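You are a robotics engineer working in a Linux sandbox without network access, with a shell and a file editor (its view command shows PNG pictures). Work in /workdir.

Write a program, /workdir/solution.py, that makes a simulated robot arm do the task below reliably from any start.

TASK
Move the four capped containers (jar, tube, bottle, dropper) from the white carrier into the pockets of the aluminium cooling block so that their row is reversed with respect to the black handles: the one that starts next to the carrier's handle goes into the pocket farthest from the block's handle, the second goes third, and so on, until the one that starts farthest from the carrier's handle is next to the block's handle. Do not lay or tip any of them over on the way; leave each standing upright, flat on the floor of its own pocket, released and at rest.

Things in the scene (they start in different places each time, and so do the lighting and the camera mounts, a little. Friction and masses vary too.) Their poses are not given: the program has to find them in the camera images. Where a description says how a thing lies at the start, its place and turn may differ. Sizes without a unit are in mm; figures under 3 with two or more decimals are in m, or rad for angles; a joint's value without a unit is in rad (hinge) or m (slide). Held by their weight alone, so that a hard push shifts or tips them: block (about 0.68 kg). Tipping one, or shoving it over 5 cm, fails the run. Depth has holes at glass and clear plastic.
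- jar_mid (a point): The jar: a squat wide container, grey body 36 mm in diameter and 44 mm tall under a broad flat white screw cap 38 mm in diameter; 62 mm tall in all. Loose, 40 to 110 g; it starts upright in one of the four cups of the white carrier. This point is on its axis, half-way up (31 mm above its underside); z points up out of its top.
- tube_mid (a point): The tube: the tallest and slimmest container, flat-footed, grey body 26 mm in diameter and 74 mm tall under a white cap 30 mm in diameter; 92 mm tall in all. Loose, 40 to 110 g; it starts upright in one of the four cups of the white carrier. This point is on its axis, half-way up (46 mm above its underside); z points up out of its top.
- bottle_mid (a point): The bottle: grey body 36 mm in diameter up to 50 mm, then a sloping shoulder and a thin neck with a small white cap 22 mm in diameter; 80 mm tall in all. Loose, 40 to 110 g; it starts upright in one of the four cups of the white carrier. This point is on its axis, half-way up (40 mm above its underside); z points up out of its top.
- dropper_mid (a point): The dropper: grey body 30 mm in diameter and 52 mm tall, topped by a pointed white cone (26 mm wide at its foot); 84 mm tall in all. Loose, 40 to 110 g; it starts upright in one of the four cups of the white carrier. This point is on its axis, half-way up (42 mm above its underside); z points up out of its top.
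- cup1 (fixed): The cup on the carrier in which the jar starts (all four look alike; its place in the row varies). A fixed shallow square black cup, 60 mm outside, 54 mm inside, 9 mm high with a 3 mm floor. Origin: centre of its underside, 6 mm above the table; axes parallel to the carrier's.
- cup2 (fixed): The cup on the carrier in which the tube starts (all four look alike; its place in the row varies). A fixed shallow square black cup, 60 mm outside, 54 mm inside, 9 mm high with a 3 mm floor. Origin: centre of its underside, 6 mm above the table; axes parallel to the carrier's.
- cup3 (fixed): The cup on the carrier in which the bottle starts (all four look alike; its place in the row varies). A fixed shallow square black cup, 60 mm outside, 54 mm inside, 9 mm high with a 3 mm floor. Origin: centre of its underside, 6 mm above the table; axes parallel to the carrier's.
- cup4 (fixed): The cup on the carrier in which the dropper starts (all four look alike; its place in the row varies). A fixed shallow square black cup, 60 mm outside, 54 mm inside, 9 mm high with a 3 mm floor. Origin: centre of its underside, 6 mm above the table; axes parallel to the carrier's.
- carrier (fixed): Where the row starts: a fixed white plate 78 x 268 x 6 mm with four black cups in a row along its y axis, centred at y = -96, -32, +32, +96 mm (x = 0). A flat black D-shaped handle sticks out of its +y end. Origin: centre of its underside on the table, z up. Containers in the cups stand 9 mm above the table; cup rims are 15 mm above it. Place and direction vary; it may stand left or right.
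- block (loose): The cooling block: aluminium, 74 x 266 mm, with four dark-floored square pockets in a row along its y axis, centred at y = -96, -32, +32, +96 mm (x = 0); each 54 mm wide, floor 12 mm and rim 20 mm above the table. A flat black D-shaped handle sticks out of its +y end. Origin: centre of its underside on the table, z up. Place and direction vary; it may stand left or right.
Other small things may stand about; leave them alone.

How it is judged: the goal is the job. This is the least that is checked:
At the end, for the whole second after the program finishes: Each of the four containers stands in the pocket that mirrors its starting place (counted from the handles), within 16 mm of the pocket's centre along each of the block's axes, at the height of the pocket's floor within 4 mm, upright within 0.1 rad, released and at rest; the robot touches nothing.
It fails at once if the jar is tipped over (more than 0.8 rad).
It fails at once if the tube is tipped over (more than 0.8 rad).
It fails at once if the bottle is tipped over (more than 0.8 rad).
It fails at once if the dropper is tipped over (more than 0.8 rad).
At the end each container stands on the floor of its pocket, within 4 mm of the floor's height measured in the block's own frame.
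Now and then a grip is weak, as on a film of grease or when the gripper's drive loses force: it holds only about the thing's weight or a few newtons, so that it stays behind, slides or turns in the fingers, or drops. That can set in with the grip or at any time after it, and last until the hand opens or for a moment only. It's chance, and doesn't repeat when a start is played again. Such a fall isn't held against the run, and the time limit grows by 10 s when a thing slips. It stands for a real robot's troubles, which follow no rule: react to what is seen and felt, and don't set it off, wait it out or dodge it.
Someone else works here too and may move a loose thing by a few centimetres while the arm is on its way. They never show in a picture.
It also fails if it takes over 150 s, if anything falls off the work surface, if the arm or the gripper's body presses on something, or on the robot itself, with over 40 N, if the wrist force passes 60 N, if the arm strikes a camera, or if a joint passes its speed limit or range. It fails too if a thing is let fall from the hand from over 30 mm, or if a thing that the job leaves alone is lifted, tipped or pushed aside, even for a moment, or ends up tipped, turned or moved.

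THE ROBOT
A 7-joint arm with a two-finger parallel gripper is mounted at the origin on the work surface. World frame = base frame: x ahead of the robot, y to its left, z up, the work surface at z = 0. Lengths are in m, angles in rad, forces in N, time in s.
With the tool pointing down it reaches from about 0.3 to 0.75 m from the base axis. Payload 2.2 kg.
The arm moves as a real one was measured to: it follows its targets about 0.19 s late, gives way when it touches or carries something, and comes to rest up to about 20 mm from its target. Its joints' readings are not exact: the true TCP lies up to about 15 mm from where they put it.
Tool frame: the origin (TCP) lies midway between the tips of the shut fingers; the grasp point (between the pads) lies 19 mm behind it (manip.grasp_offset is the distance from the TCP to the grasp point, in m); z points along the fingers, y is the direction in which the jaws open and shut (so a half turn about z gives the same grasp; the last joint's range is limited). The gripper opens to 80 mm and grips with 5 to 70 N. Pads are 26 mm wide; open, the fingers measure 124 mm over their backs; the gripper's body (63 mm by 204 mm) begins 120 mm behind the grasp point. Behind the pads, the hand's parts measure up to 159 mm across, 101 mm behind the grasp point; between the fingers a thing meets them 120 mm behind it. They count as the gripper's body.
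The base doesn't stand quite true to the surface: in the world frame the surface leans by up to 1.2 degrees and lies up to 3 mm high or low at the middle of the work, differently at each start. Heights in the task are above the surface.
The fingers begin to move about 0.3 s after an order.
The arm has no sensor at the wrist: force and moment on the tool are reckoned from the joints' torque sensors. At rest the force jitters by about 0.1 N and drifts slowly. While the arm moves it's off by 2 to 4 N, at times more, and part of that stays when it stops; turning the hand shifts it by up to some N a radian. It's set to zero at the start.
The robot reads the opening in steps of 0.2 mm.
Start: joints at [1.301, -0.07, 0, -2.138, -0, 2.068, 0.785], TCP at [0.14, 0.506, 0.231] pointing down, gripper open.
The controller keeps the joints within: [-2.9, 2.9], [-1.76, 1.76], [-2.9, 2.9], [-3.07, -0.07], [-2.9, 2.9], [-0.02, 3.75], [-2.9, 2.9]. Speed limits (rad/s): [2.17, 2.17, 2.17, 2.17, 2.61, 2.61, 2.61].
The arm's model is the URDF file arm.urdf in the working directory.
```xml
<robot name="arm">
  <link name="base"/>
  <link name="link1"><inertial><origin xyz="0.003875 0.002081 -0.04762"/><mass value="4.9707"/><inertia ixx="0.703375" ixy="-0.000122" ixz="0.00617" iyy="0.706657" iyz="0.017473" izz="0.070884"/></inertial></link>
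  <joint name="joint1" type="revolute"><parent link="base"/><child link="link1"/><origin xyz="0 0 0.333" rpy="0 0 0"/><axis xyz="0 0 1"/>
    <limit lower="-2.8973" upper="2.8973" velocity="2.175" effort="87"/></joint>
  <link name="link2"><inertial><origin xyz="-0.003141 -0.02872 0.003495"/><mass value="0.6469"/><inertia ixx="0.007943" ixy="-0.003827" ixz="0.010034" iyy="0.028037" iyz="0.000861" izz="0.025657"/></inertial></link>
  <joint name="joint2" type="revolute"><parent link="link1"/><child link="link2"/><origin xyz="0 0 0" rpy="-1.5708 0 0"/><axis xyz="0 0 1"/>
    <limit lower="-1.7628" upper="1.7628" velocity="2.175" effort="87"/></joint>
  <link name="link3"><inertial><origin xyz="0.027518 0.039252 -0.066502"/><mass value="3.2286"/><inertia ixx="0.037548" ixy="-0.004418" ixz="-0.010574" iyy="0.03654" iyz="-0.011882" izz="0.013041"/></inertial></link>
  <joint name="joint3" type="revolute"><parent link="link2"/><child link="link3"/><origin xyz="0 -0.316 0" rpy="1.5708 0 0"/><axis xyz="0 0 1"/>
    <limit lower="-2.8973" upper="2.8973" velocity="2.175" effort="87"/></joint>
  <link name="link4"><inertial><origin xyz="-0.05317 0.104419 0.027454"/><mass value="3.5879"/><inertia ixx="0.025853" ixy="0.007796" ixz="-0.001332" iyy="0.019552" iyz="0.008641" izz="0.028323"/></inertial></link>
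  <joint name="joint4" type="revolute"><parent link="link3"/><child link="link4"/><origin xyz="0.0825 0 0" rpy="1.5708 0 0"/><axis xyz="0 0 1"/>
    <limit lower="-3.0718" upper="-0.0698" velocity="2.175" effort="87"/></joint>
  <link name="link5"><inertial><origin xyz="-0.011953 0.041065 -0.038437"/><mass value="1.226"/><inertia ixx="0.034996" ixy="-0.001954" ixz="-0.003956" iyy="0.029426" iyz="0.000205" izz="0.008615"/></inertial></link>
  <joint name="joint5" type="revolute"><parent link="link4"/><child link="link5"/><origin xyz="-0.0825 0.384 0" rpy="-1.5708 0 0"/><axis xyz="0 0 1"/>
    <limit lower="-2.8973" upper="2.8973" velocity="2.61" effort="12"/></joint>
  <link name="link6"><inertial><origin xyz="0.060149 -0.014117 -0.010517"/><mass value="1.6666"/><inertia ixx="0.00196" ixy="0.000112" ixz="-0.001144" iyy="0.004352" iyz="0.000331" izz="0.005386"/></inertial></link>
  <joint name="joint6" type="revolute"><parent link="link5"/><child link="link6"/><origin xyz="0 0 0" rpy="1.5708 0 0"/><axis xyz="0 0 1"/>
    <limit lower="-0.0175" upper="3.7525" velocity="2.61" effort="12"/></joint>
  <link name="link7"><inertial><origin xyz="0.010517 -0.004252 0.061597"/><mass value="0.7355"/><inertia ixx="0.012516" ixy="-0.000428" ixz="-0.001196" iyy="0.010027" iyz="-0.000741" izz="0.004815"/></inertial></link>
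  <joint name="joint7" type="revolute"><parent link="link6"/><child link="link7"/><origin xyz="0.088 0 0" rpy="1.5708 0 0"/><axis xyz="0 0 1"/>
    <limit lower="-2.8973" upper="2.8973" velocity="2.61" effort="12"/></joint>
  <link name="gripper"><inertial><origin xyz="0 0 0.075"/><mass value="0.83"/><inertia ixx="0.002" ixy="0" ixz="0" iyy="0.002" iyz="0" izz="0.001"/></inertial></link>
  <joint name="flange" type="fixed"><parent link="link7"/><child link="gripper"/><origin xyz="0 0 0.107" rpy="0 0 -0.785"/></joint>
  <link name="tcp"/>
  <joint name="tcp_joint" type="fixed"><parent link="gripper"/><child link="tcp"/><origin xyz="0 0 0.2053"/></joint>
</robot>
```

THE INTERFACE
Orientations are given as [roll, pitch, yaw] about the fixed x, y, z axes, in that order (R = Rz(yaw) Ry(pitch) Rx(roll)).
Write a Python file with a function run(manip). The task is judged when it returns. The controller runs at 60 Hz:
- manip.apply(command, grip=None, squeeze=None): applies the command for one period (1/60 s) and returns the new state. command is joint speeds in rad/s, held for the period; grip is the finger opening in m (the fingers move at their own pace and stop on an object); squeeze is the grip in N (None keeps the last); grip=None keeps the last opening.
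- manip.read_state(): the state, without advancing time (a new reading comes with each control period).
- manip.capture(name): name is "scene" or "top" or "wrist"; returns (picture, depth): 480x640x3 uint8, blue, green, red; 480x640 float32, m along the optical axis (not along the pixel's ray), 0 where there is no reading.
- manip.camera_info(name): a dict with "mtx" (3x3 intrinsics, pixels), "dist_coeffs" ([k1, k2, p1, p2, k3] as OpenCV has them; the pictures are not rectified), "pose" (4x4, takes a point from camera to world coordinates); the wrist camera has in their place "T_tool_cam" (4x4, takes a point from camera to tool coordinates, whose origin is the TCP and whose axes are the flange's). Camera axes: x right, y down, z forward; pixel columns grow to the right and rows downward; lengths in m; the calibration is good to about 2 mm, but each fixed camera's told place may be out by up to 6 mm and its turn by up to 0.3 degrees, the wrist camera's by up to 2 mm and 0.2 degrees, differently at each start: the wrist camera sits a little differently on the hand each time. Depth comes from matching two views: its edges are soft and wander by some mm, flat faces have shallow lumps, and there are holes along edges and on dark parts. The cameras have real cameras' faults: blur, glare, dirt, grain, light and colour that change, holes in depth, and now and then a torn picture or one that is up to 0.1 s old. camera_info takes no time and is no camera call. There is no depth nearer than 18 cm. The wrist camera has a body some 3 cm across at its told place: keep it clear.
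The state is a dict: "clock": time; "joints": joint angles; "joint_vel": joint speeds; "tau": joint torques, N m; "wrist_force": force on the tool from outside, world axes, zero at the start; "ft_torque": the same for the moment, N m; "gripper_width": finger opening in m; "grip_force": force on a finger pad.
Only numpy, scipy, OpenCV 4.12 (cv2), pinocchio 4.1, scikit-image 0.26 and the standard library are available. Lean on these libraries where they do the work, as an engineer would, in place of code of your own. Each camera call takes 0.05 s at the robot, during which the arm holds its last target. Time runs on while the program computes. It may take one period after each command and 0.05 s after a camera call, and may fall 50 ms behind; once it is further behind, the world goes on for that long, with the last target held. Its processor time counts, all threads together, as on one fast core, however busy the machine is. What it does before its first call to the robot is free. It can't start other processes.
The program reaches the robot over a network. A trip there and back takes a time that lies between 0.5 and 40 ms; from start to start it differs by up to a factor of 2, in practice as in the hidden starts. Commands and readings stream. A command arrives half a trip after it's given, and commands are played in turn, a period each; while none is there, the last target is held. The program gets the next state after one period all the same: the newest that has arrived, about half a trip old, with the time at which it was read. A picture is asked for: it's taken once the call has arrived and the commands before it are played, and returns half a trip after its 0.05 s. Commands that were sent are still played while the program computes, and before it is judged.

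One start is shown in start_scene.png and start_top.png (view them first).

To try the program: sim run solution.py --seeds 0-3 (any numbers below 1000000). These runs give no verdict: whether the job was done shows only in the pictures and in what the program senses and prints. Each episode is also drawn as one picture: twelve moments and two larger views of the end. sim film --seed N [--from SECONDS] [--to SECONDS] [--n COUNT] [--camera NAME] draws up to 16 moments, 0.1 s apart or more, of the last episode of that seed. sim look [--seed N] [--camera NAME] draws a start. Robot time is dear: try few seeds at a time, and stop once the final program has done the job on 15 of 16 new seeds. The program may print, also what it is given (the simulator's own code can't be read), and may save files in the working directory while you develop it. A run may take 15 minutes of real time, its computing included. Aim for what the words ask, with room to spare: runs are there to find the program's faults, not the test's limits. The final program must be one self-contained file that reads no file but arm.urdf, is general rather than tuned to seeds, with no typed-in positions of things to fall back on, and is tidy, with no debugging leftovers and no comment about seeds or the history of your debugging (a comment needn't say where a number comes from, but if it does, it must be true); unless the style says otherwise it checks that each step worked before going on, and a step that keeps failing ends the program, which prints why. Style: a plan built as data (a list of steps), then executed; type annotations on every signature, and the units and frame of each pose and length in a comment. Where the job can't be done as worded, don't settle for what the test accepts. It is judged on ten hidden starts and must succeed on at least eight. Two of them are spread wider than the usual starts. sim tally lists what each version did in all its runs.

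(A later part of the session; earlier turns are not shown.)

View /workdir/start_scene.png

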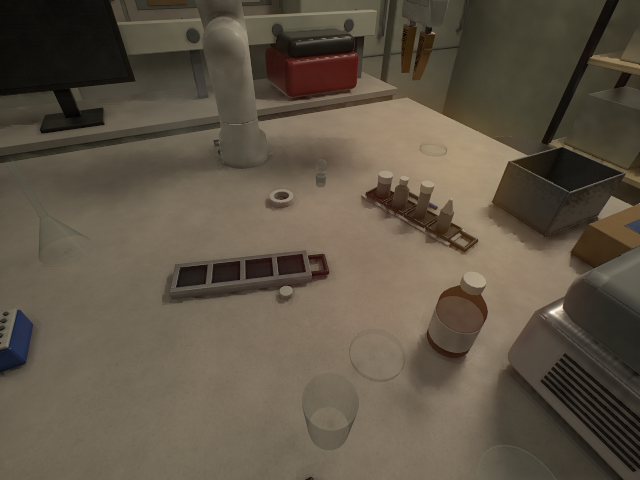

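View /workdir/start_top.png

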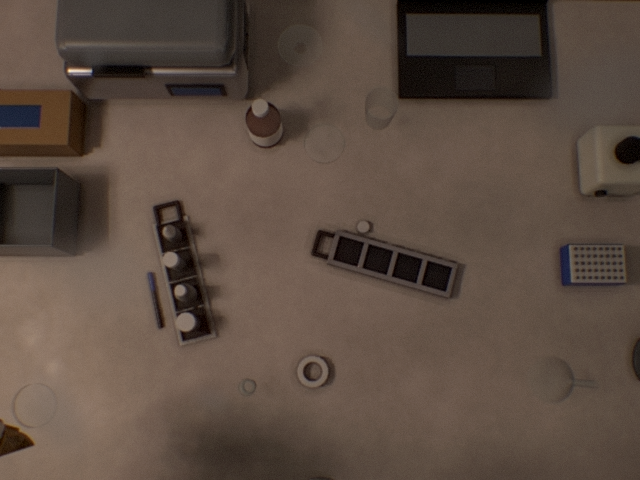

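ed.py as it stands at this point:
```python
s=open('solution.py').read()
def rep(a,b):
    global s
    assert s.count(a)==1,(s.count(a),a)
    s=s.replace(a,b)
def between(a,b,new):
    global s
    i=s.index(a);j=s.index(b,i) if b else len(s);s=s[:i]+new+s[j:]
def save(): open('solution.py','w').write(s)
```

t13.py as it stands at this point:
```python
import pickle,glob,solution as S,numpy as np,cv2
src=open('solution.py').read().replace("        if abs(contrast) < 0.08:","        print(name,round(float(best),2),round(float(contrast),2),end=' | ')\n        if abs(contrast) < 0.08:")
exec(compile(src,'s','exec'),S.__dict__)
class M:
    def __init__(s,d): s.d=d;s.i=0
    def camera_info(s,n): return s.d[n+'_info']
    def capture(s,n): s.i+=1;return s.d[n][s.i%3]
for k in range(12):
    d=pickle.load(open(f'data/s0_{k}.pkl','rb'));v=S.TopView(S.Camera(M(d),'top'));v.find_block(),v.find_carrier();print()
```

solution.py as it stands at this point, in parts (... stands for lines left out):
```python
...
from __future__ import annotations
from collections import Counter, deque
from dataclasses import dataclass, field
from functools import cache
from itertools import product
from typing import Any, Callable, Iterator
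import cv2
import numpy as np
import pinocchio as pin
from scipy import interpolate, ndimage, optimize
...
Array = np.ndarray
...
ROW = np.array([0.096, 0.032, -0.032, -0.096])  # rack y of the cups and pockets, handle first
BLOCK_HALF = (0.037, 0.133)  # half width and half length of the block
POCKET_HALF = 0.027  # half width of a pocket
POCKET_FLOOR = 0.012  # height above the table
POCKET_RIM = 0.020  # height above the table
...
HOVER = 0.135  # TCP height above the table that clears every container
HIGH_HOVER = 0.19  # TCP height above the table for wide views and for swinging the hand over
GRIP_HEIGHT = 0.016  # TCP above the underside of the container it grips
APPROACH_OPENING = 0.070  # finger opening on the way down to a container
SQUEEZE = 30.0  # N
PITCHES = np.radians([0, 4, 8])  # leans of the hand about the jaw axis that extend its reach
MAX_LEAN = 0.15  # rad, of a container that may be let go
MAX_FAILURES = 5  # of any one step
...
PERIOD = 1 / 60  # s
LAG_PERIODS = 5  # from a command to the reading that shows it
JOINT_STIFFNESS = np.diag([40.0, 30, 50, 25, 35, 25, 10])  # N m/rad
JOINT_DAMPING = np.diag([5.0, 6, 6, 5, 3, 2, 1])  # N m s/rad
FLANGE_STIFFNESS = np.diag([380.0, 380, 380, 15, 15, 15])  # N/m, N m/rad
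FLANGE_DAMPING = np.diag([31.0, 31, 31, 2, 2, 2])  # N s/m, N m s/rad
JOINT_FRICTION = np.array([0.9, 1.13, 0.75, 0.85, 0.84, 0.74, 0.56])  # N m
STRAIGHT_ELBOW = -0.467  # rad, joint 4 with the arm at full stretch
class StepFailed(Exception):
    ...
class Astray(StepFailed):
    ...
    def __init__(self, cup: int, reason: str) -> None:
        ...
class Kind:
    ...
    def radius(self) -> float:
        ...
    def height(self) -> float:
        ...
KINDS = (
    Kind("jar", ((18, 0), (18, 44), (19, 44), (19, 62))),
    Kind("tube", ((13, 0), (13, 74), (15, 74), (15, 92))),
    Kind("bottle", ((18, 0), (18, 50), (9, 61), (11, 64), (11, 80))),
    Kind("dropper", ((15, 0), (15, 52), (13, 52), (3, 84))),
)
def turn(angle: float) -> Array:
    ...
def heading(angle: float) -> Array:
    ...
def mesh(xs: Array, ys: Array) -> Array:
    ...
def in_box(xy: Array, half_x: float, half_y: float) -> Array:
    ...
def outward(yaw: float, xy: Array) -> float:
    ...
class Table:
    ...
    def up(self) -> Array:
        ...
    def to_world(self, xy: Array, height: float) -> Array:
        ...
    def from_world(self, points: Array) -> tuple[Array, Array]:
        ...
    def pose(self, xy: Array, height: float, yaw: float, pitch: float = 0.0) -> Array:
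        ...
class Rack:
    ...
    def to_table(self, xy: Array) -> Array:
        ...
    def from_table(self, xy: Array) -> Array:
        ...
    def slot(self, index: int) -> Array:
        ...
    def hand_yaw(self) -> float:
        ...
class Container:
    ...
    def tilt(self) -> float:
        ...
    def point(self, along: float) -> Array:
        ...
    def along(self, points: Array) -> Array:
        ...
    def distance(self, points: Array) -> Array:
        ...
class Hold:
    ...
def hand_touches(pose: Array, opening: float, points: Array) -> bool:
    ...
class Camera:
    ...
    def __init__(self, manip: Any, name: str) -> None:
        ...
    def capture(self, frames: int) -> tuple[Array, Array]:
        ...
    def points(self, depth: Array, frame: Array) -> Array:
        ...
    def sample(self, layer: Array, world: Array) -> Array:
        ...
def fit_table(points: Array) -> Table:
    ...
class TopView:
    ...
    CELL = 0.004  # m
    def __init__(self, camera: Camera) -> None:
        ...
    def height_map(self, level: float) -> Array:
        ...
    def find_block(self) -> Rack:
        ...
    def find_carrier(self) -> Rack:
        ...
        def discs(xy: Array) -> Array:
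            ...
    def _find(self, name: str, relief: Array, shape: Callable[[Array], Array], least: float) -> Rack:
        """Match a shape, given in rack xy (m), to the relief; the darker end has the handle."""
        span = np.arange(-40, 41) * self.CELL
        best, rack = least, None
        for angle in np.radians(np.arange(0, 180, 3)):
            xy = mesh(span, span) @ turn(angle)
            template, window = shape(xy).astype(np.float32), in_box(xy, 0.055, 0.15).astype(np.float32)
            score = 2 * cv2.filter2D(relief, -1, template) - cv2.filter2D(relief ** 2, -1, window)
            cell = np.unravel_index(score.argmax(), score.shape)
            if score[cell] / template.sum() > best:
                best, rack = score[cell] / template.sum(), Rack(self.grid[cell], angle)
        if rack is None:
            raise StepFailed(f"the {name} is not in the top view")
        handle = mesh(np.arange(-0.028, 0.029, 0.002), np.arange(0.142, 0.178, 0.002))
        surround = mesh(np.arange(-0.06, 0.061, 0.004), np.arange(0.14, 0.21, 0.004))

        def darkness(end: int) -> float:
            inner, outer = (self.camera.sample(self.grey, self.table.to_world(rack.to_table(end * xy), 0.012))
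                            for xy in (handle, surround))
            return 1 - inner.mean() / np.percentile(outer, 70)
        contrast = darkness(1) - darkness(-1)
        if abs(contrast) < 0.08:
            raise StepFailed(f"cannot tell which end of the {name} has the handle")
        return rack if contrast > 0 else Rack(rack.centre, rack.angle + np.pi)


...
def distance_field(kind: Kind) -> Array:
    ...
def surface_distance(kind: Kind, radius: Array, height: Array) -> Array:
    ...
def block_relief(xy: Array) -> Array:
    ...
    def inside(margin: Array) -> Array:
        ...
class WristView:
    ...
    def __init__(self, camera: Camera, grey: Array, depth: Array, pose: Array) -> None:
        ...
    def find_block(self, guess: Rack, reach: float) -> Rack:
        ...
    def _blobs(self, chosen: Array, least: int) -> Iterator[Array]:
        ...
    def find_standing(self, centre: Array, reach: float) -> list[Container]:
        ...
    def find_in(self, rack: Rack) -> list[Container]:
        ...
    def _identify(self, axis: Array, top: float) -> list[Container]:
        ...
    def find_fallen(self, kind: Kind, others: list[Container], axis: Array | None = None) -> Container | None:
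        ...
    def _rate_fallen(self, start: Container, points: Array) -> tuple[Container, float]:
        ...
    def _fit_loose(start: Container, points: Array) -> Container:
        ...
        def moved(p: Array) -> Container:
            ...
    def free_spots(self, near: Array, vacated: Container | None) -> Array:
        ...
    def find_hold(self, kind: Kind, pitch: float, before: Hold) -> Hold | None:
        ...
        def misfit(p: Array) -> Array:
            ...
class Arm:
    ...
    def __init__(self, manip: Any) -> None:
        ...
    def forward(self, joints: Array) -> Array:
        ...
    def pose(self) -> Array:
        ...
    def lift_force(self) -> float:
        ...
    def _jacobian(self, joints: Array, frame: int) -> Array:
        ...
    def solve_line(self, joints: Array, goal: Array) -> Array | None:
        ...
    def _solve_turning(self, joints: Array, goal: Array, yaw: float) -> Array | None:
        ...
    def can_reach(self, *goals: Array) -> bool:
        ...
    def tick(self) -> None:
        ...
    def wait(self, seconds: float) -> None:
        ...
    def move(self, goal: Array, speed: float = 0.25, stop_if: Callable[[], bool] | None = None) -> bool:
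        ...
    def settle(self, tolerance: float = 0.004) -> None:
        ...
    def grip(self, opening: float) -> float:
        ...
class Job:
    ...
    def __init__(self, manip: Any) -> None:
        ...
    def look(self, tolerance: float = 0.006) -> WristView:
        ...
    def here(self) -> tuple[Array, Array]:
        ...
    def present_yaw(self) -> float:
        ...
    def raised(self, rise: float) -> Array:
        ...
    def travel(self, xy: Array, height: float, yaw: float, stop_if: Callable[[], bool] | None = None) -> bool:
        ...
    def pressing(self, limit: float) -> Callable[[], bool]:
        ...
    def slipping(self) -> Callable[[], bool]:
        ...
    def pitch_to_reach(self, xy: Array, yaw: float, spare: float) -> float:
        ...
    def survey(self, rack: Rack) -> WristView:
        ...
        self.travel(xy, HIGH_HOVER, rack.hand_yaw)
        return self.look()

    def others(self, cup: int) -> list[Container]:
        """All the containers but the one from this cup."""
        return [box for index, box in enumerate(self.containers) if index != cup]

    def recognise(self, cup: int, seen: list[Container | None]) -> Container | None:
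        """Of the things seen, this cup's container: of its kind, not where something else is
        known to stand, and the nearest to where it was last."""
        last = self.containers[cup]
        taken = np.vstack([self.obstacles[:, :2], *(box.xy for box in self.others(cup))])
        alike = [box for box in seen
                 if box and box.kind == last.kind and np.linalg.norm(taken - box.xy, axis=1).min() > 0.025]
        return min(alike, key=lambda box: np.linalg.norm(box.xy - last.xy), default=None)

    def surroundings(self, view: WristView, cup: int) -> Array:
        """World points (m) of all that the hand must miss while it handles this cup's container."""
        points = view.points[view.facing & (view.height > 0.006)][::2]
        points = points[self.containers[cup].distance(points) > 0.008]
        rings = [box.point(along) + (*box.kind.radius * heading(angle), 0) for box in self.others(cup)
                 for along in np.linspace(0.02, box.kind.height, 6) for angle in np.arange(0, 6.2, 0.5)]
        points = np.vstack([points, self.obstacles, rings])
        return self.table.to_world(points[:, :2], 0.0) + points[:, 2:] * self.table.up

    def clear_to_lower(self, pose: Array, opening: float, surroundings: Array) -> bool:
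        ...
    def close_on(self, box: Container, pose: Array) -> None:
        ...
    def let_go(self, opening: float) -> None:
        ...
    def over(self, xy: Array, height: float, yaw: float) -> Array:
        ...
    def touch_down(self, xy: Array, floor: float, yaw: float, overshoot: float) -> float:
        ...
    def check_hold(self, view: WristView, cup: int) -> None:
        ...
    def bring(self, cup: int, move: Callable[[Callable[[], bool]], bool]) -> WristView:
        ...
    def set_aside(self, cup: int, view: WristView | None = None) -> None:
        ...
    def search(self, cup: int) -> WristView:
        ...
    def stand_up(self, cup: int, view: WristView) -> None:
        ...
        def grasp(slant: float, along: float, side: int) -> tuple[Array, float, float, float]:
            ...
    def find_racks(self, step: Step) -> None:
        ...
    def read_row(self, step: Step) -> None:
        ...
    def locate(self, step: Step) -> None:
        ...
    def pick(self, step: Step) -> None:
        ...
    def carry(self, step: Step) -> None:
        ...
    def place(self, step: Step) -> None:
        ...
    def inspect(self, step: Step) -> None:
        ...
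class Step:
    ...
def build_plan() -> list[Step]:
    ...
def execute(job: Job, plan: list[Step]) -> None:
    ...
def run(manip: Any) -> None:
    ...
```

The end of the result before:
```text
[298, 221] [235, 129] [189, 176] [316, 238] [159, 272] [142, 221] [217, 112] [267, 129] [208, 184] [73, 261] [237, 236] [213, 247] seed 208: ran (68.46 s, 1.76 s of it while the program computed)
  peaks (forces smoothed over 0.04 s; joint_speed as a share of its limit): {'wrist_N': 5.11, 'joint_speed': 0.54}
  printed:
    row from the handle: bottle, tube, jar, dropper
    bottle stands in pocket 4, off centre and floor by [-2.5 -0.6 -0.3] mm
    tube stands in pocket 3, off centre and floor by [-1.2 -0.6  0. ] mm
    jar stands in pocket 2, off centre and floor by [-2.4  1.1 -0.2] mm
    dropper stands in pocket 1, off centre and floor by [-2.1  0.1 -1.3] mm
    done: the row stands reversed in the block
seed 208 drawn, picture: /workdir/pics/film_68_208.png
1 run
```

```bash
cd /workdir; python3 - <<'E'
from ed import *
between("    def recognise(","    def surroundings(",'''    def recognise(self, cup: int, seen: list[Container | None]) -> Container | None:
        """Of the things seen, this cup's container: of its kind, nearest to where it was last,
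        and not where something else is known to stand."""
        last = self.containers[cup]
        taken = np.vstack([self.obstacles[:, :2], *(box.xy for box in self.others(cup))])
        alike = [box for box in seen if box and box.kind == last.kind]
        for box in sorted(alike, key=lambda box: np.linalg.norm(box.xy - last.xy)):
            if np.linalg.norm(taken - box.xy, axis=1).min() > min(0.025, np.linalg.norm(box.xy - last.xy)):
                return box
        return None

''')
save()
E
sim run solution.py --seeds 300-307 | grep -v drawn > f1.txt; grep -v "stands in" f1.txt
```

```text
seed 300: ran (59.78 s, 1.75 s of it while the program computed)
  peaks (forces smoothed over 0.04 s; joint_speed as a share of its limit): {'wrist_N': 4.31, 'joint_speed': 0.55}
  printed:
    row from the handle: jar, tube, dropper, bottle
    done: the row stands reversed in the block
seed 301: ran (64.83 s, 1.82 s of it while the program computed)
  peaks (forces smoothed over 0.04 s; joint_speed as a share of its limit): {'wrist_N': 4.22, 'joint_speed': 0.54}
  printed:
    row from the handle: bottle, dropper, tube, jar
    done: the row stands reversed in the block
seed 302: ran (64.07 s, 1.72 s of it while the program computed)
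  peaks (forces smoothed over 0.04 s; joint_speed as a share of its limit): {'wrist_N': 5.66, 'joint_speed': 0.55}
  printed:
    row from the handle: bottle, jar, tube, dropper
    done: the row stands reversed in the block
seed 303: ran (62.97 s, 1.73 s of it while the program computed)
  peaks (forces smoothed over 0.04 s; joint_speed as a share of its limit): {'wrist_N': 5.6, 'joint_speed': 0.53}
  printed:
    row from the handle: dropper, tube, bottle, jar
    done: the row stands reversed in the block
seed 304: ran (64.39 s, 1.77 s of it while the program computed)
  peaks (forces smoothed over 0.04 s; joint_speed as a share of its limit): {'wrist_N': 4.1, 'joint_speed': 0.54}
  printed:
    row from the handle: bottle, jar, tube, dropper
    done: the row stands reversed in the block
seed 305: ran (75.96 s, 1.69 s of it while the program computed)
  peaks (forces smoothed over 0.04 s; joint_speed as a share of its limit): {'wrist_N': 4.25, 'joint_speed': 0.54}
  printed:
    row from the handle: jar, bottle, dropper, tube
    done: the row stands reversed in the block
seed 306: ran (68.13 s, 1.66 s of it while the program computed)
  peaks (forces smoothed over 0.04 s; joint_speed as a share of its limit): {'wrist_N': 4.9, 'joint_speed': 0.43}
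  printed:
    row from the handle: bottle, jar, tube, dropper
    done: the row stands reversed in the block
seed 307: ran (65.01 s, 1.69 s of it while the program computed)
  peaks (forces smoothed over 0.04 s; joint_speed as a share of its limit): {'wrist_N': 3.96, 'joint_speed': 0.49}
  printed:
    row from the handle: bottle, dropper, jar, tube
    done: the row stands reversed in the block
8 run
```

```bash
cd /workdir; sim run solution.py --seeds 308-315 | grep -v drawn > f2.txt; grep -v "stands in" f2.txt; cat f1.txt f2.txt | grep -o '\[.*\] mm' | tr -d '[]m' | awk '{for(i=1;i<=2;i++){a=$i<0?-$i:$i;if(a>m)m=a};if($3>hi)hi=$3;if($3<lo)lo=$3;n++}END{print n,m,lo,hi}'; sim tally | cut -c1-200; python3 -c "
import cv2,numpy as np
im=[cv2.imread(f) for s in range(300,316) for f in __import__('glob').glob(f'pics/film_*_{s}.png')]
t=[np.hstack([cv2.resize(i[:225,:300],(600,450),interpolation=cv2.INTER_CUBIC)[90:390,90:490],cv2.resize(i[675:,180:420],(160,300))]) for i in im]
cv2.imwrite('m.png',np.vstack([np.hstack((t+[t[0]*0]*2)[i:i+3]) for i in range(0,18,3)]))
import ast
for n in ast.walk(ast.parse(open('solution.py').read())):
    if isinstance(n,ast.FunctionDef) and (n.returns is None or any(a.annotation is None and a.arg!='self' for a in n.args.args)): print('unannotated',n.name)
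"; grep -n -i -E "seed|debug" solution.py
```

View /workdir/m.png

```text
seed 308: ran (59.33 s, 1.76 s of it while the program computed)
  peaks (forces smoothed over 0.04 s; joint_speed as a share of its limit): {'wrist_N': 4.69, 'joint_speed': 0.48}
  printed:
    row from the handle: tube, jar, bottle, dropper
    done: the row stands reversed in the block
seed 309: ran (70.96 s, 1.79 s of it while the program computed)
  peaks (forces smoothed over 0.04 s; joint_speed as a share of its limit): {'wrist_N': 4.69, 'joint_speed': 0.5}
  printed:
    row from the handle: tube, jar, bottle, dropper
    done: the row stands reversed in the block
seed 310: ran (63.79 s, 1.76 s of it while the program computed)
  peaks (forces smoothed over 0.04 s; joint_speed as a share of its limit): {'wrist_N': 3.91, 'joint_speed': 0.42}
  printed:
    row from the handle: jar, tube, dropper, bottle
    done: the row stands reversed in the block
seed 311: ran (66.03 s, 1.82 s of it while the program computed)
  peaks (forces smoothed over 0.04 s; joint_speed as a share of its limit): {'wrist_N': 4.82, 'joint_speed': 0.55}
  printed:
    row from the handle: bottle, tube, jar, dropper
    done: the row stands reversed in the block
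seed 312: ran (62.01 s, 1.73 s of it while the program computed)
  peaks (forces smoothed over 0.04 s; joint_speed as a share of its limit): {'wrist_N': 5.47, 'joint_speed': 0.43}
  printed:
    row from the handle: bottle, tube, jar, dropper
    done: the row stands reversed in the block
seed 313: ran (10.3 s, 0.72 s of it while the program computed)
  peaks (forces smoothed over 0.04 s; joint_speed as a share of its limit): {'wrist_N': 2.21, 'joint_speed': 0.35}
  printed:
    row from the handle: tube, bottle, jar, dropper
    9.0 s: carry failed: cannot reach [ 0.914 -0.38   0.161]
    9.0 s: carry failed: cannot reach [ 0.914 -0.38   0.161]
    9.0 s: carry failed: cannot reach [ 0.914 -0.38   0.161]
    9.0 s: carry failed: cannot reach [ 0.914 -0.38   0.161]
    9.0 s: carry failed: cannot reach [ 0.914 -0.38   0.161]
    stopping: carry has failed 5 times
seed 314: ran (71.32 s, 1.73 s of it while the program computed)
  peaks (forces smoothed over 0.04 s; joint_speed as a share of its limit): {'wrist_N': 4.59, 'joint_speed': 0.54}
  printed:
    row from the handle: dropper, jar, tube, bottle
    done: the row stands reversed in the block
seed 315: ran (62.14 s, 1.71 s of it while the program computed)
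  peaks (forces smoothed over 0.04 s; joint_speed as a share of its limit): {'wrist_N': 5.05, 'joint_speed': 0.49}
  printed:
    row from the handle: tube, bottle, jar, dropper
    done: the row stands reversed in the block
8 run
60 3.6 -2. 0.3
versions 1-3: 15 runs
version 4, dev.py: 6 runs, on seeds 1-6; peak wrist force 6 N, highest fall 0 mm, largest shift of a thing to be left alone 0 mm
version 5, dev.py: 2 runs, on seeds 2,4; peak wrist force 3 N, highest fall 103 mm, largest shift of a thing to be left alone 0 mm
version 6, devdrop.py: 3 runs, on seeds 2,4,6; peak wrist force 6 N, highest fall 98 mm, largest shift of a thing to be left alone 4 mm
version 7, devdrop.py: 4 runs, on seeds 6-9; peak wrist force 5 N, highest fall 80 mm, largest shift of a thing to be left alone 19 mm
version 8, devdrop.py: 4 runs, on seeds 6-9; peak wrist force 8 N, highest fall 102 mm, largest shift of a thing to be left alone 20 mm
version 9, dev.py: 4 runs, on seeds 6,8,10-11; peak wrist force 6 N, highest fall 0 mm, largest shift of a thing to be left alone 0 mm
version 10, solution.py: 8 runs, on seeds 100-107; peak wrist force 5 N, highest fall 0 mm, largest shift of a thing to be left alone 0 mm
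version 11, devdrop.py: 4 runs, on seeds 12-15; peak wrist force 7 N, highest fall 105 mm, largest shift of a thing to be left alone 0 mm
version 12, probe2.py: 1 runs, on seeds 3; peak wrist force 2 N, highest fall 0 mm, largest shift of a thing to be left alone 0 mm
version 13, solution.py: 16 runs, on seeds 200-215; peak wrist force 6 N, highest fall 0 mm, largest shift of a thing to be left alone 0 mm
version 14, solution.py: 1 runs, on seeds 208; peak wrist force 5 N, highest fall 0 mm, largest shift of a thing to be left alone 0 mm
version 15, solution.py as it stands: 16 runs, on seeds 300-315; peak wrist force 6 N, highest fall 0 mm, largest shift of a thing to be left alone 0 mm
```

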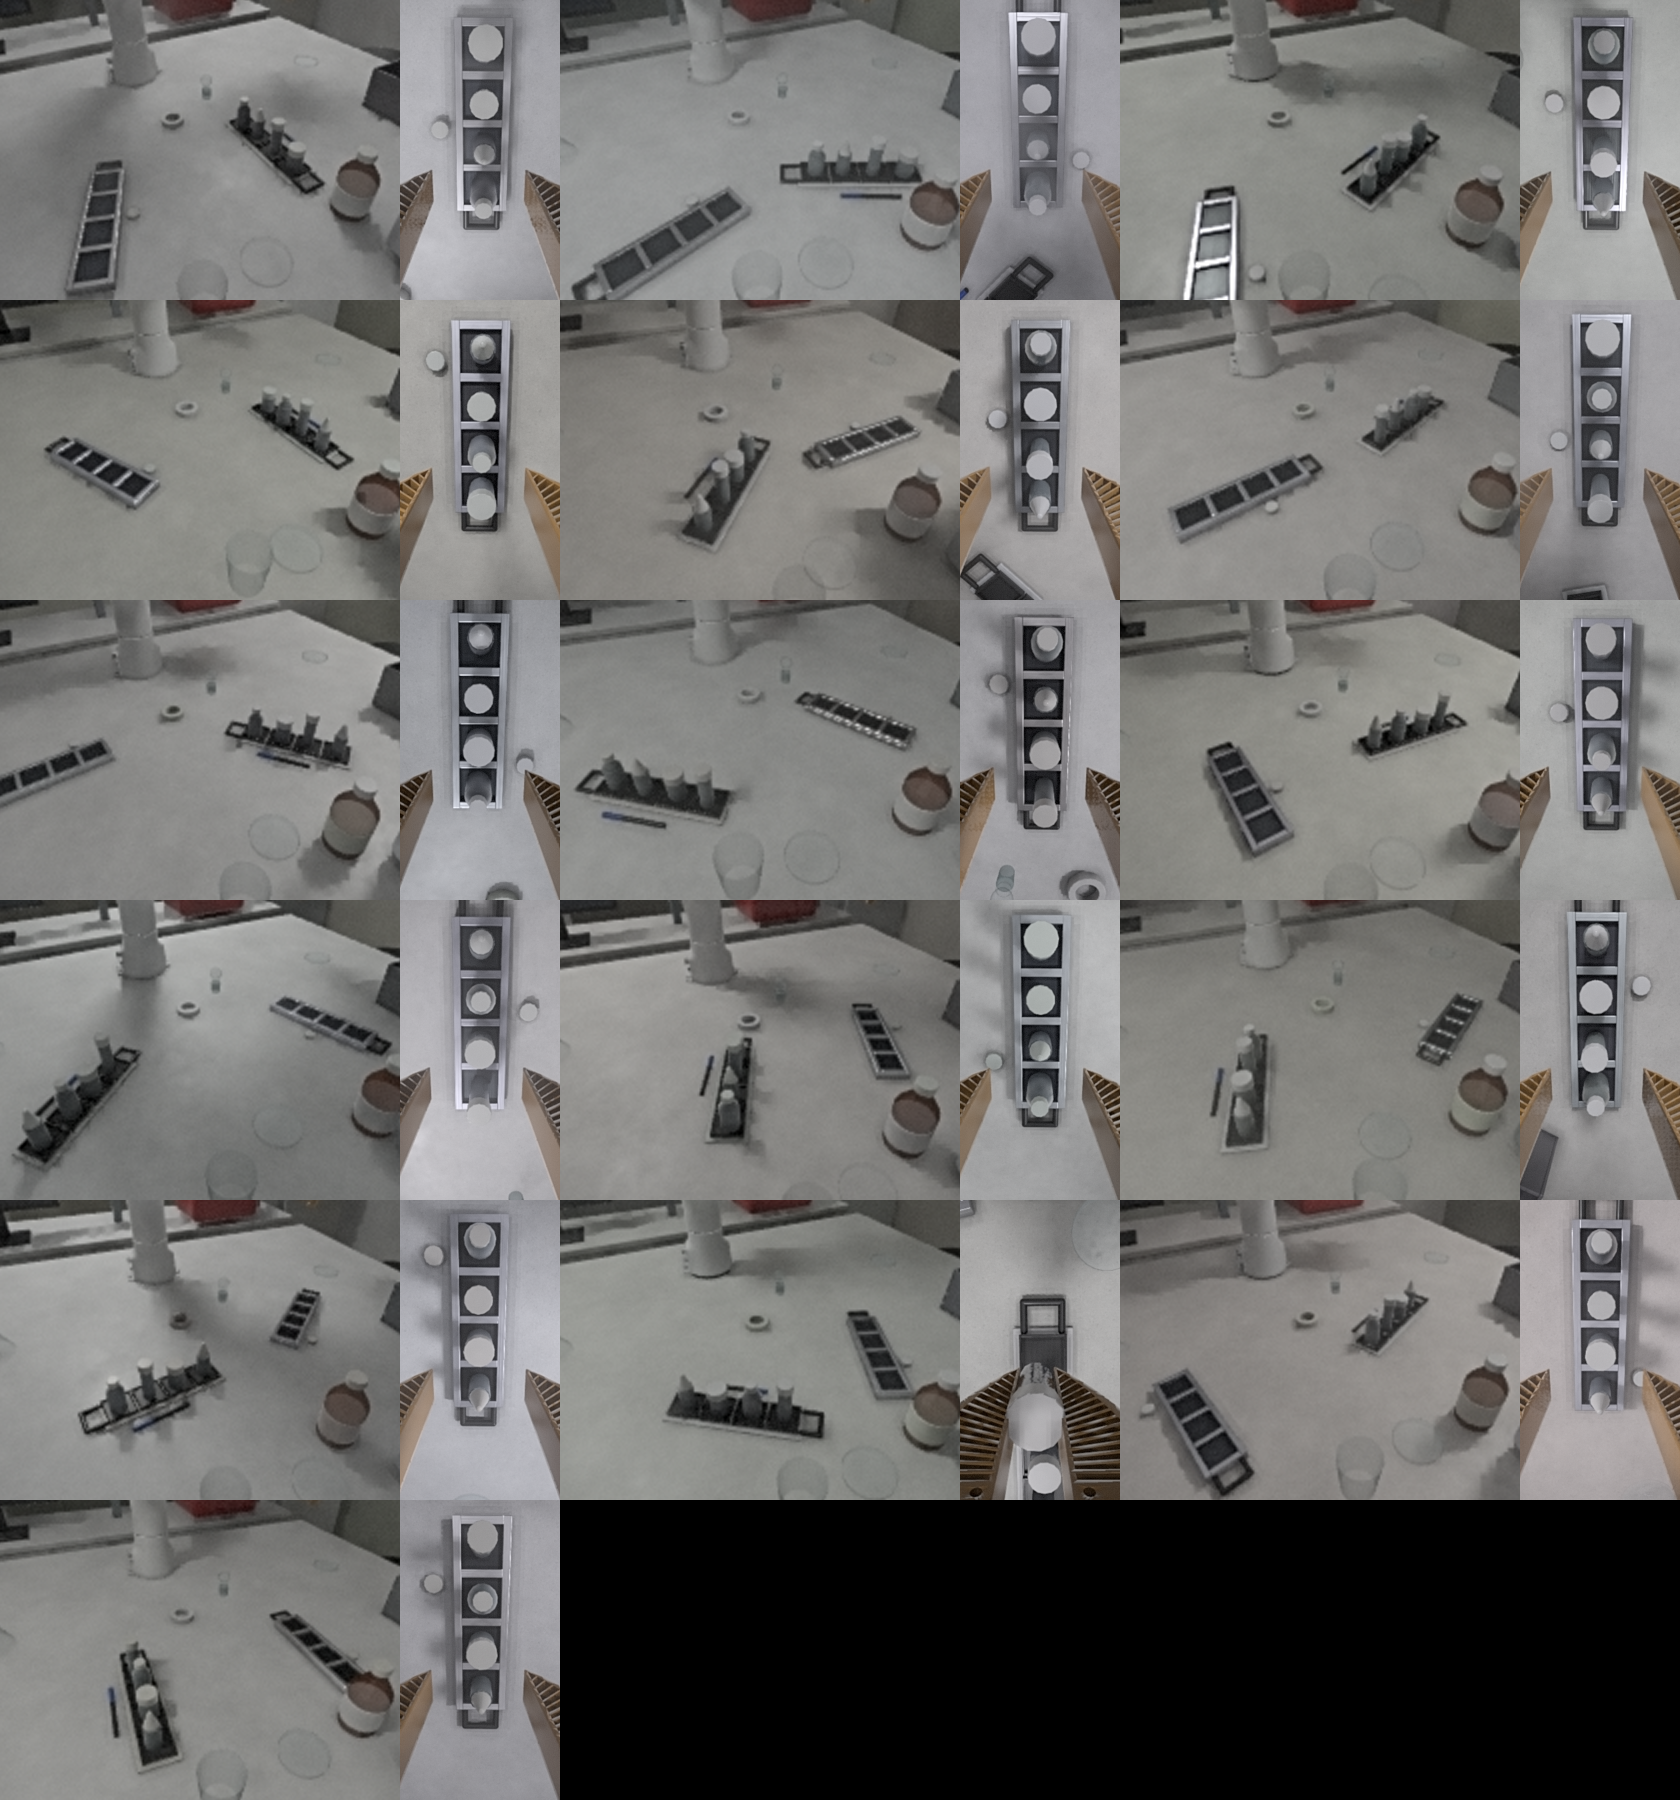

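```bash
cd /workdir; python3 - <<'E'
from ed import *
rep('''        best, rack = least, None
''','''        out_of_reach = np.linalg.norm(self.grid, axis=-1) > 0.82
        best, rack = least, None
''')
rep('''            cell = np.unravel_index(score.argmax(), score.shape)
''','''            score[out_of_reach] = -np.inf
            cell = np.unravel_index(score.argmax(), score.shape)
''')
save()
E
python3 t13.py; sim run solution.py --seeds 313,400-402 | grep -v drawn; sim tally solution.py | tail -1; python3 -c "
import cv2,numpy as np,glob,os
im=[cv2.imread(max(glob.glob(f'pics/film_*_{s}.png'),key=os.path.getmtime)) for s in (313,400,401,402)]
t=[np.hstack([cv2.resize(i[:225,:300],(600,450),interpolation=cv2.INTER_CUBIC),i[675:,180:420]]) for i in im]
cv2.imwrite('m.png',np.vstack([np.hstack(t[:2]),np.hstack(t[2:])]))"
```

View /workdir/m.png

```text
block 0.87 0.4 | carrier 0.62 -0.52 | 
block 0.89 -0.6 | carrier 0.51 -0.36 | 
block 0.88 -0.39 | carrier 0.52 0.39 | 
block 0.87 -0.51 | carrier 0.55 -0.42 | 
block 0.9 -0.43 | carrier 0.51 0.38 | 
block 0.87 -0.52 | carrier 0.58 -0.37 | 
block 0.89 -0.43 | carrier 0.55 -0.46 | 
block 0.87 -0.55 | carrier 0.44 0.31 | 
block 0.89 0.56 | carrier 0.53 -0.34 | 
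block 0.9 0.53 | carrier 0.54 0.34 | 
block 0.9 0.48 | carrier 0.51 -0.45 | 
block 0.9 -0.34 | carrier 0.52 -0.33 | 
seed 313: ran (67.95 s, 1.67 s of it while the program computed)
  peaks (forces smoothed over 0.04 s; joint_speed as a share of its limit): {'wrist_N': 4.58, 'joint_speed': 0.55}
  printed:
    row from the handle: tube, bottle, jar, dropper
    tube stands in pocket 4, off centre and floor by [ 0.7 -1.1 -0.8] mm
    bottle stands in pocket 3, off centre and floor by [-0.2 -1.6 -1.1] mm
    jar stands in pocket 2, off centre and floor by [-0.3 -1.2 -0.7] mm
    dropper stands in pocket 1, off centre and floor by [-0.4 -1.4 -0.8] mm
    done: the row stands reversed in the block
seed 400: ran (79.42 s, 1.79 s of it while the program computed)
  peaks (forces smoothed over 0.04 s; joint_speed as a share of its limit): {'wrist_N': 3.91, 'joint_speed': 0.39}
  printed:
    row from the handle: jar, bottle, tube, dropper
    8.8 s: pick failed: the jar is held with only 14.8 N
    14.7 s: pick failed: the jar is held with only 10.1 N
    jar stands in pocket 4, off centre and floor by [ 3.2 -0.4 -0.5] mm
    bottle stands in pocket 3, off centre and floor by [ 1.9 -0.7 -1.1] mm
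    tube stands in pocket 2, off centre and floor by [ 1.3  0.8 -0.7] mm
    64.4 s: pick failed: the dropper is held with only 9.2 N
    dropper stands in pocket 1, off centre and floor by [ 2.4 -0.1 -2. ] mm
    done: the row stands reversed in the block
seed 401: ran (68.15 s, 1.74 s of it while the program computed)
  peaks (forces smoothed over 0.04 s; joint_speed as a share of its limit): {'wrist_N': 4.65, 'joint_speed': 0.45}
  printed:
    row from the handle: tube, dropper, jar, bottle
    tube stands in pocket 4, off centre and floor by [-1.1  1.9 -0.7] mm
    dropper stands in pocket 3, off centre and floor by [-0.1  0.2 -1. ] mm
    jar stands in pocket 2, off centre and floor by [-0.3 -1.1 -0.8] mm
    bottle stands in pocket 1, off centre and floor by [-0.7 -0.8 -0.6] mm
    done: the row stands reversed in the block
seed 402: ran (58.29 s, 1.7 s of it while the program computed)
  peaks (forces smoothed over 0.04 s; joint_speed as a share of its limit): {'wrist_N': 5.53, 'joint_speed': 0.52}
  printed:
    row from the handle: bottle, dropper, jar, tube
    bottle stands in pocket 4, off centre and floor by [-1.9 -0.1 -0.8] mm
    dropper stands in pocket 3, off centre and floor by [-1.6 -2.2 -1.8] mm
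    jar stands in pocket 2, off centre and floor by [-1.3 -0.5 -0.5] mm
    tube stands in pocket 1, off centre and floor by [-0.1 -1.7 -0.5] mm
    done: the row stands reversed in the block
4 run
version 16, solution.py as it stands: 4 runs, on seeds 313,400-402; peak wrist force 6 N, highest fall 0 mm, largest shift of a thing to be left alone 0 mm
```

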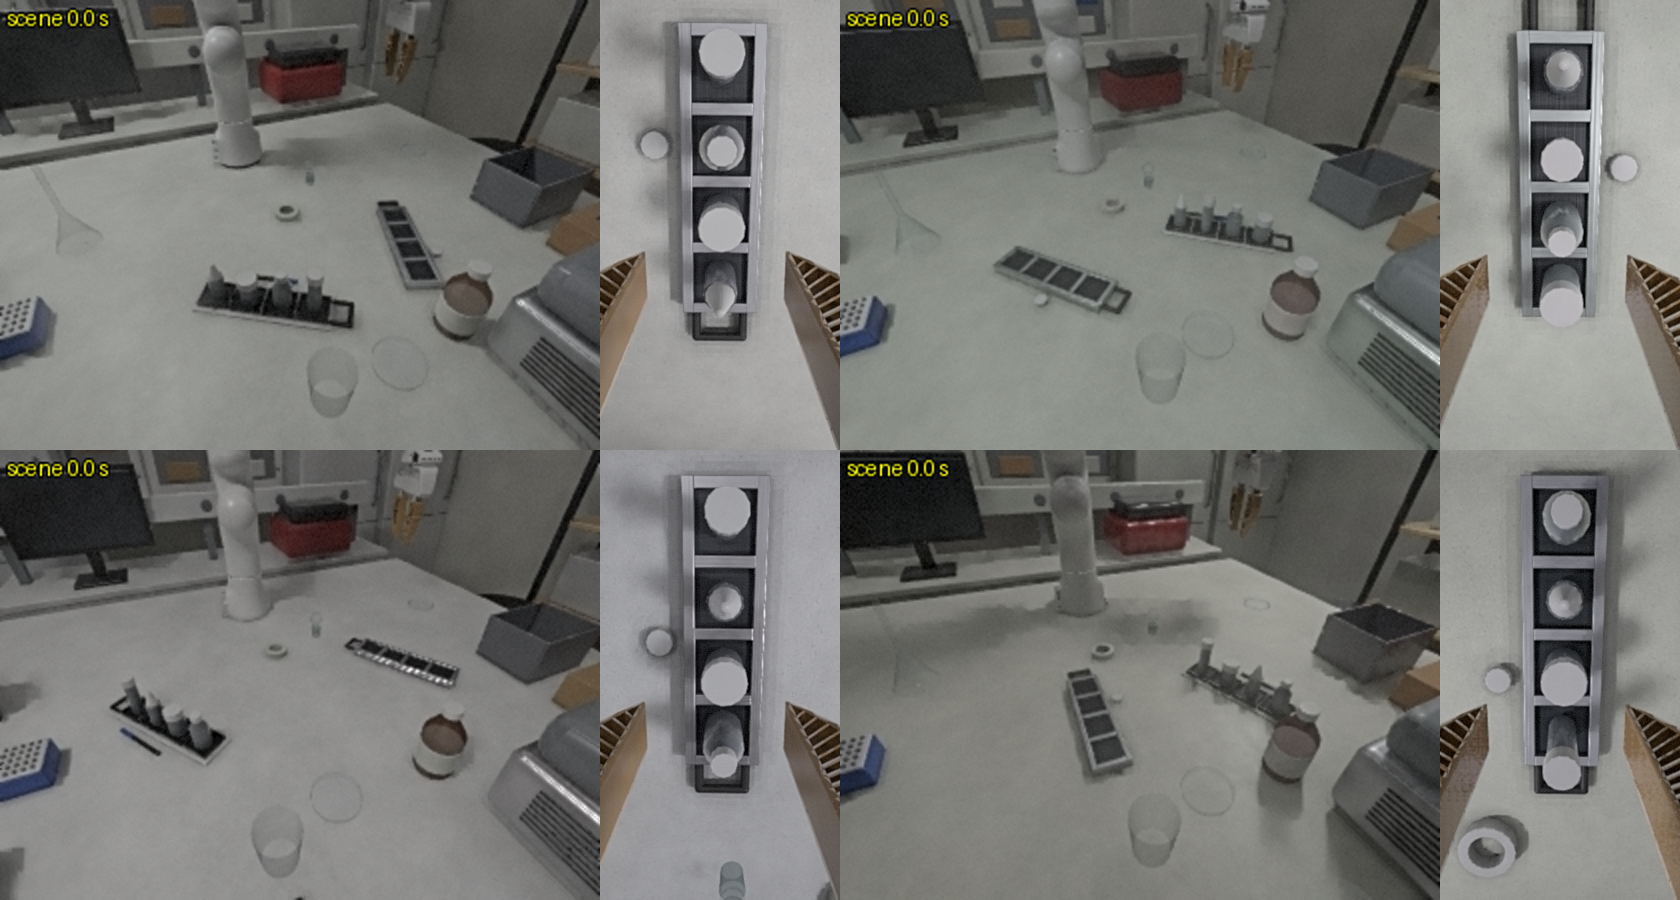

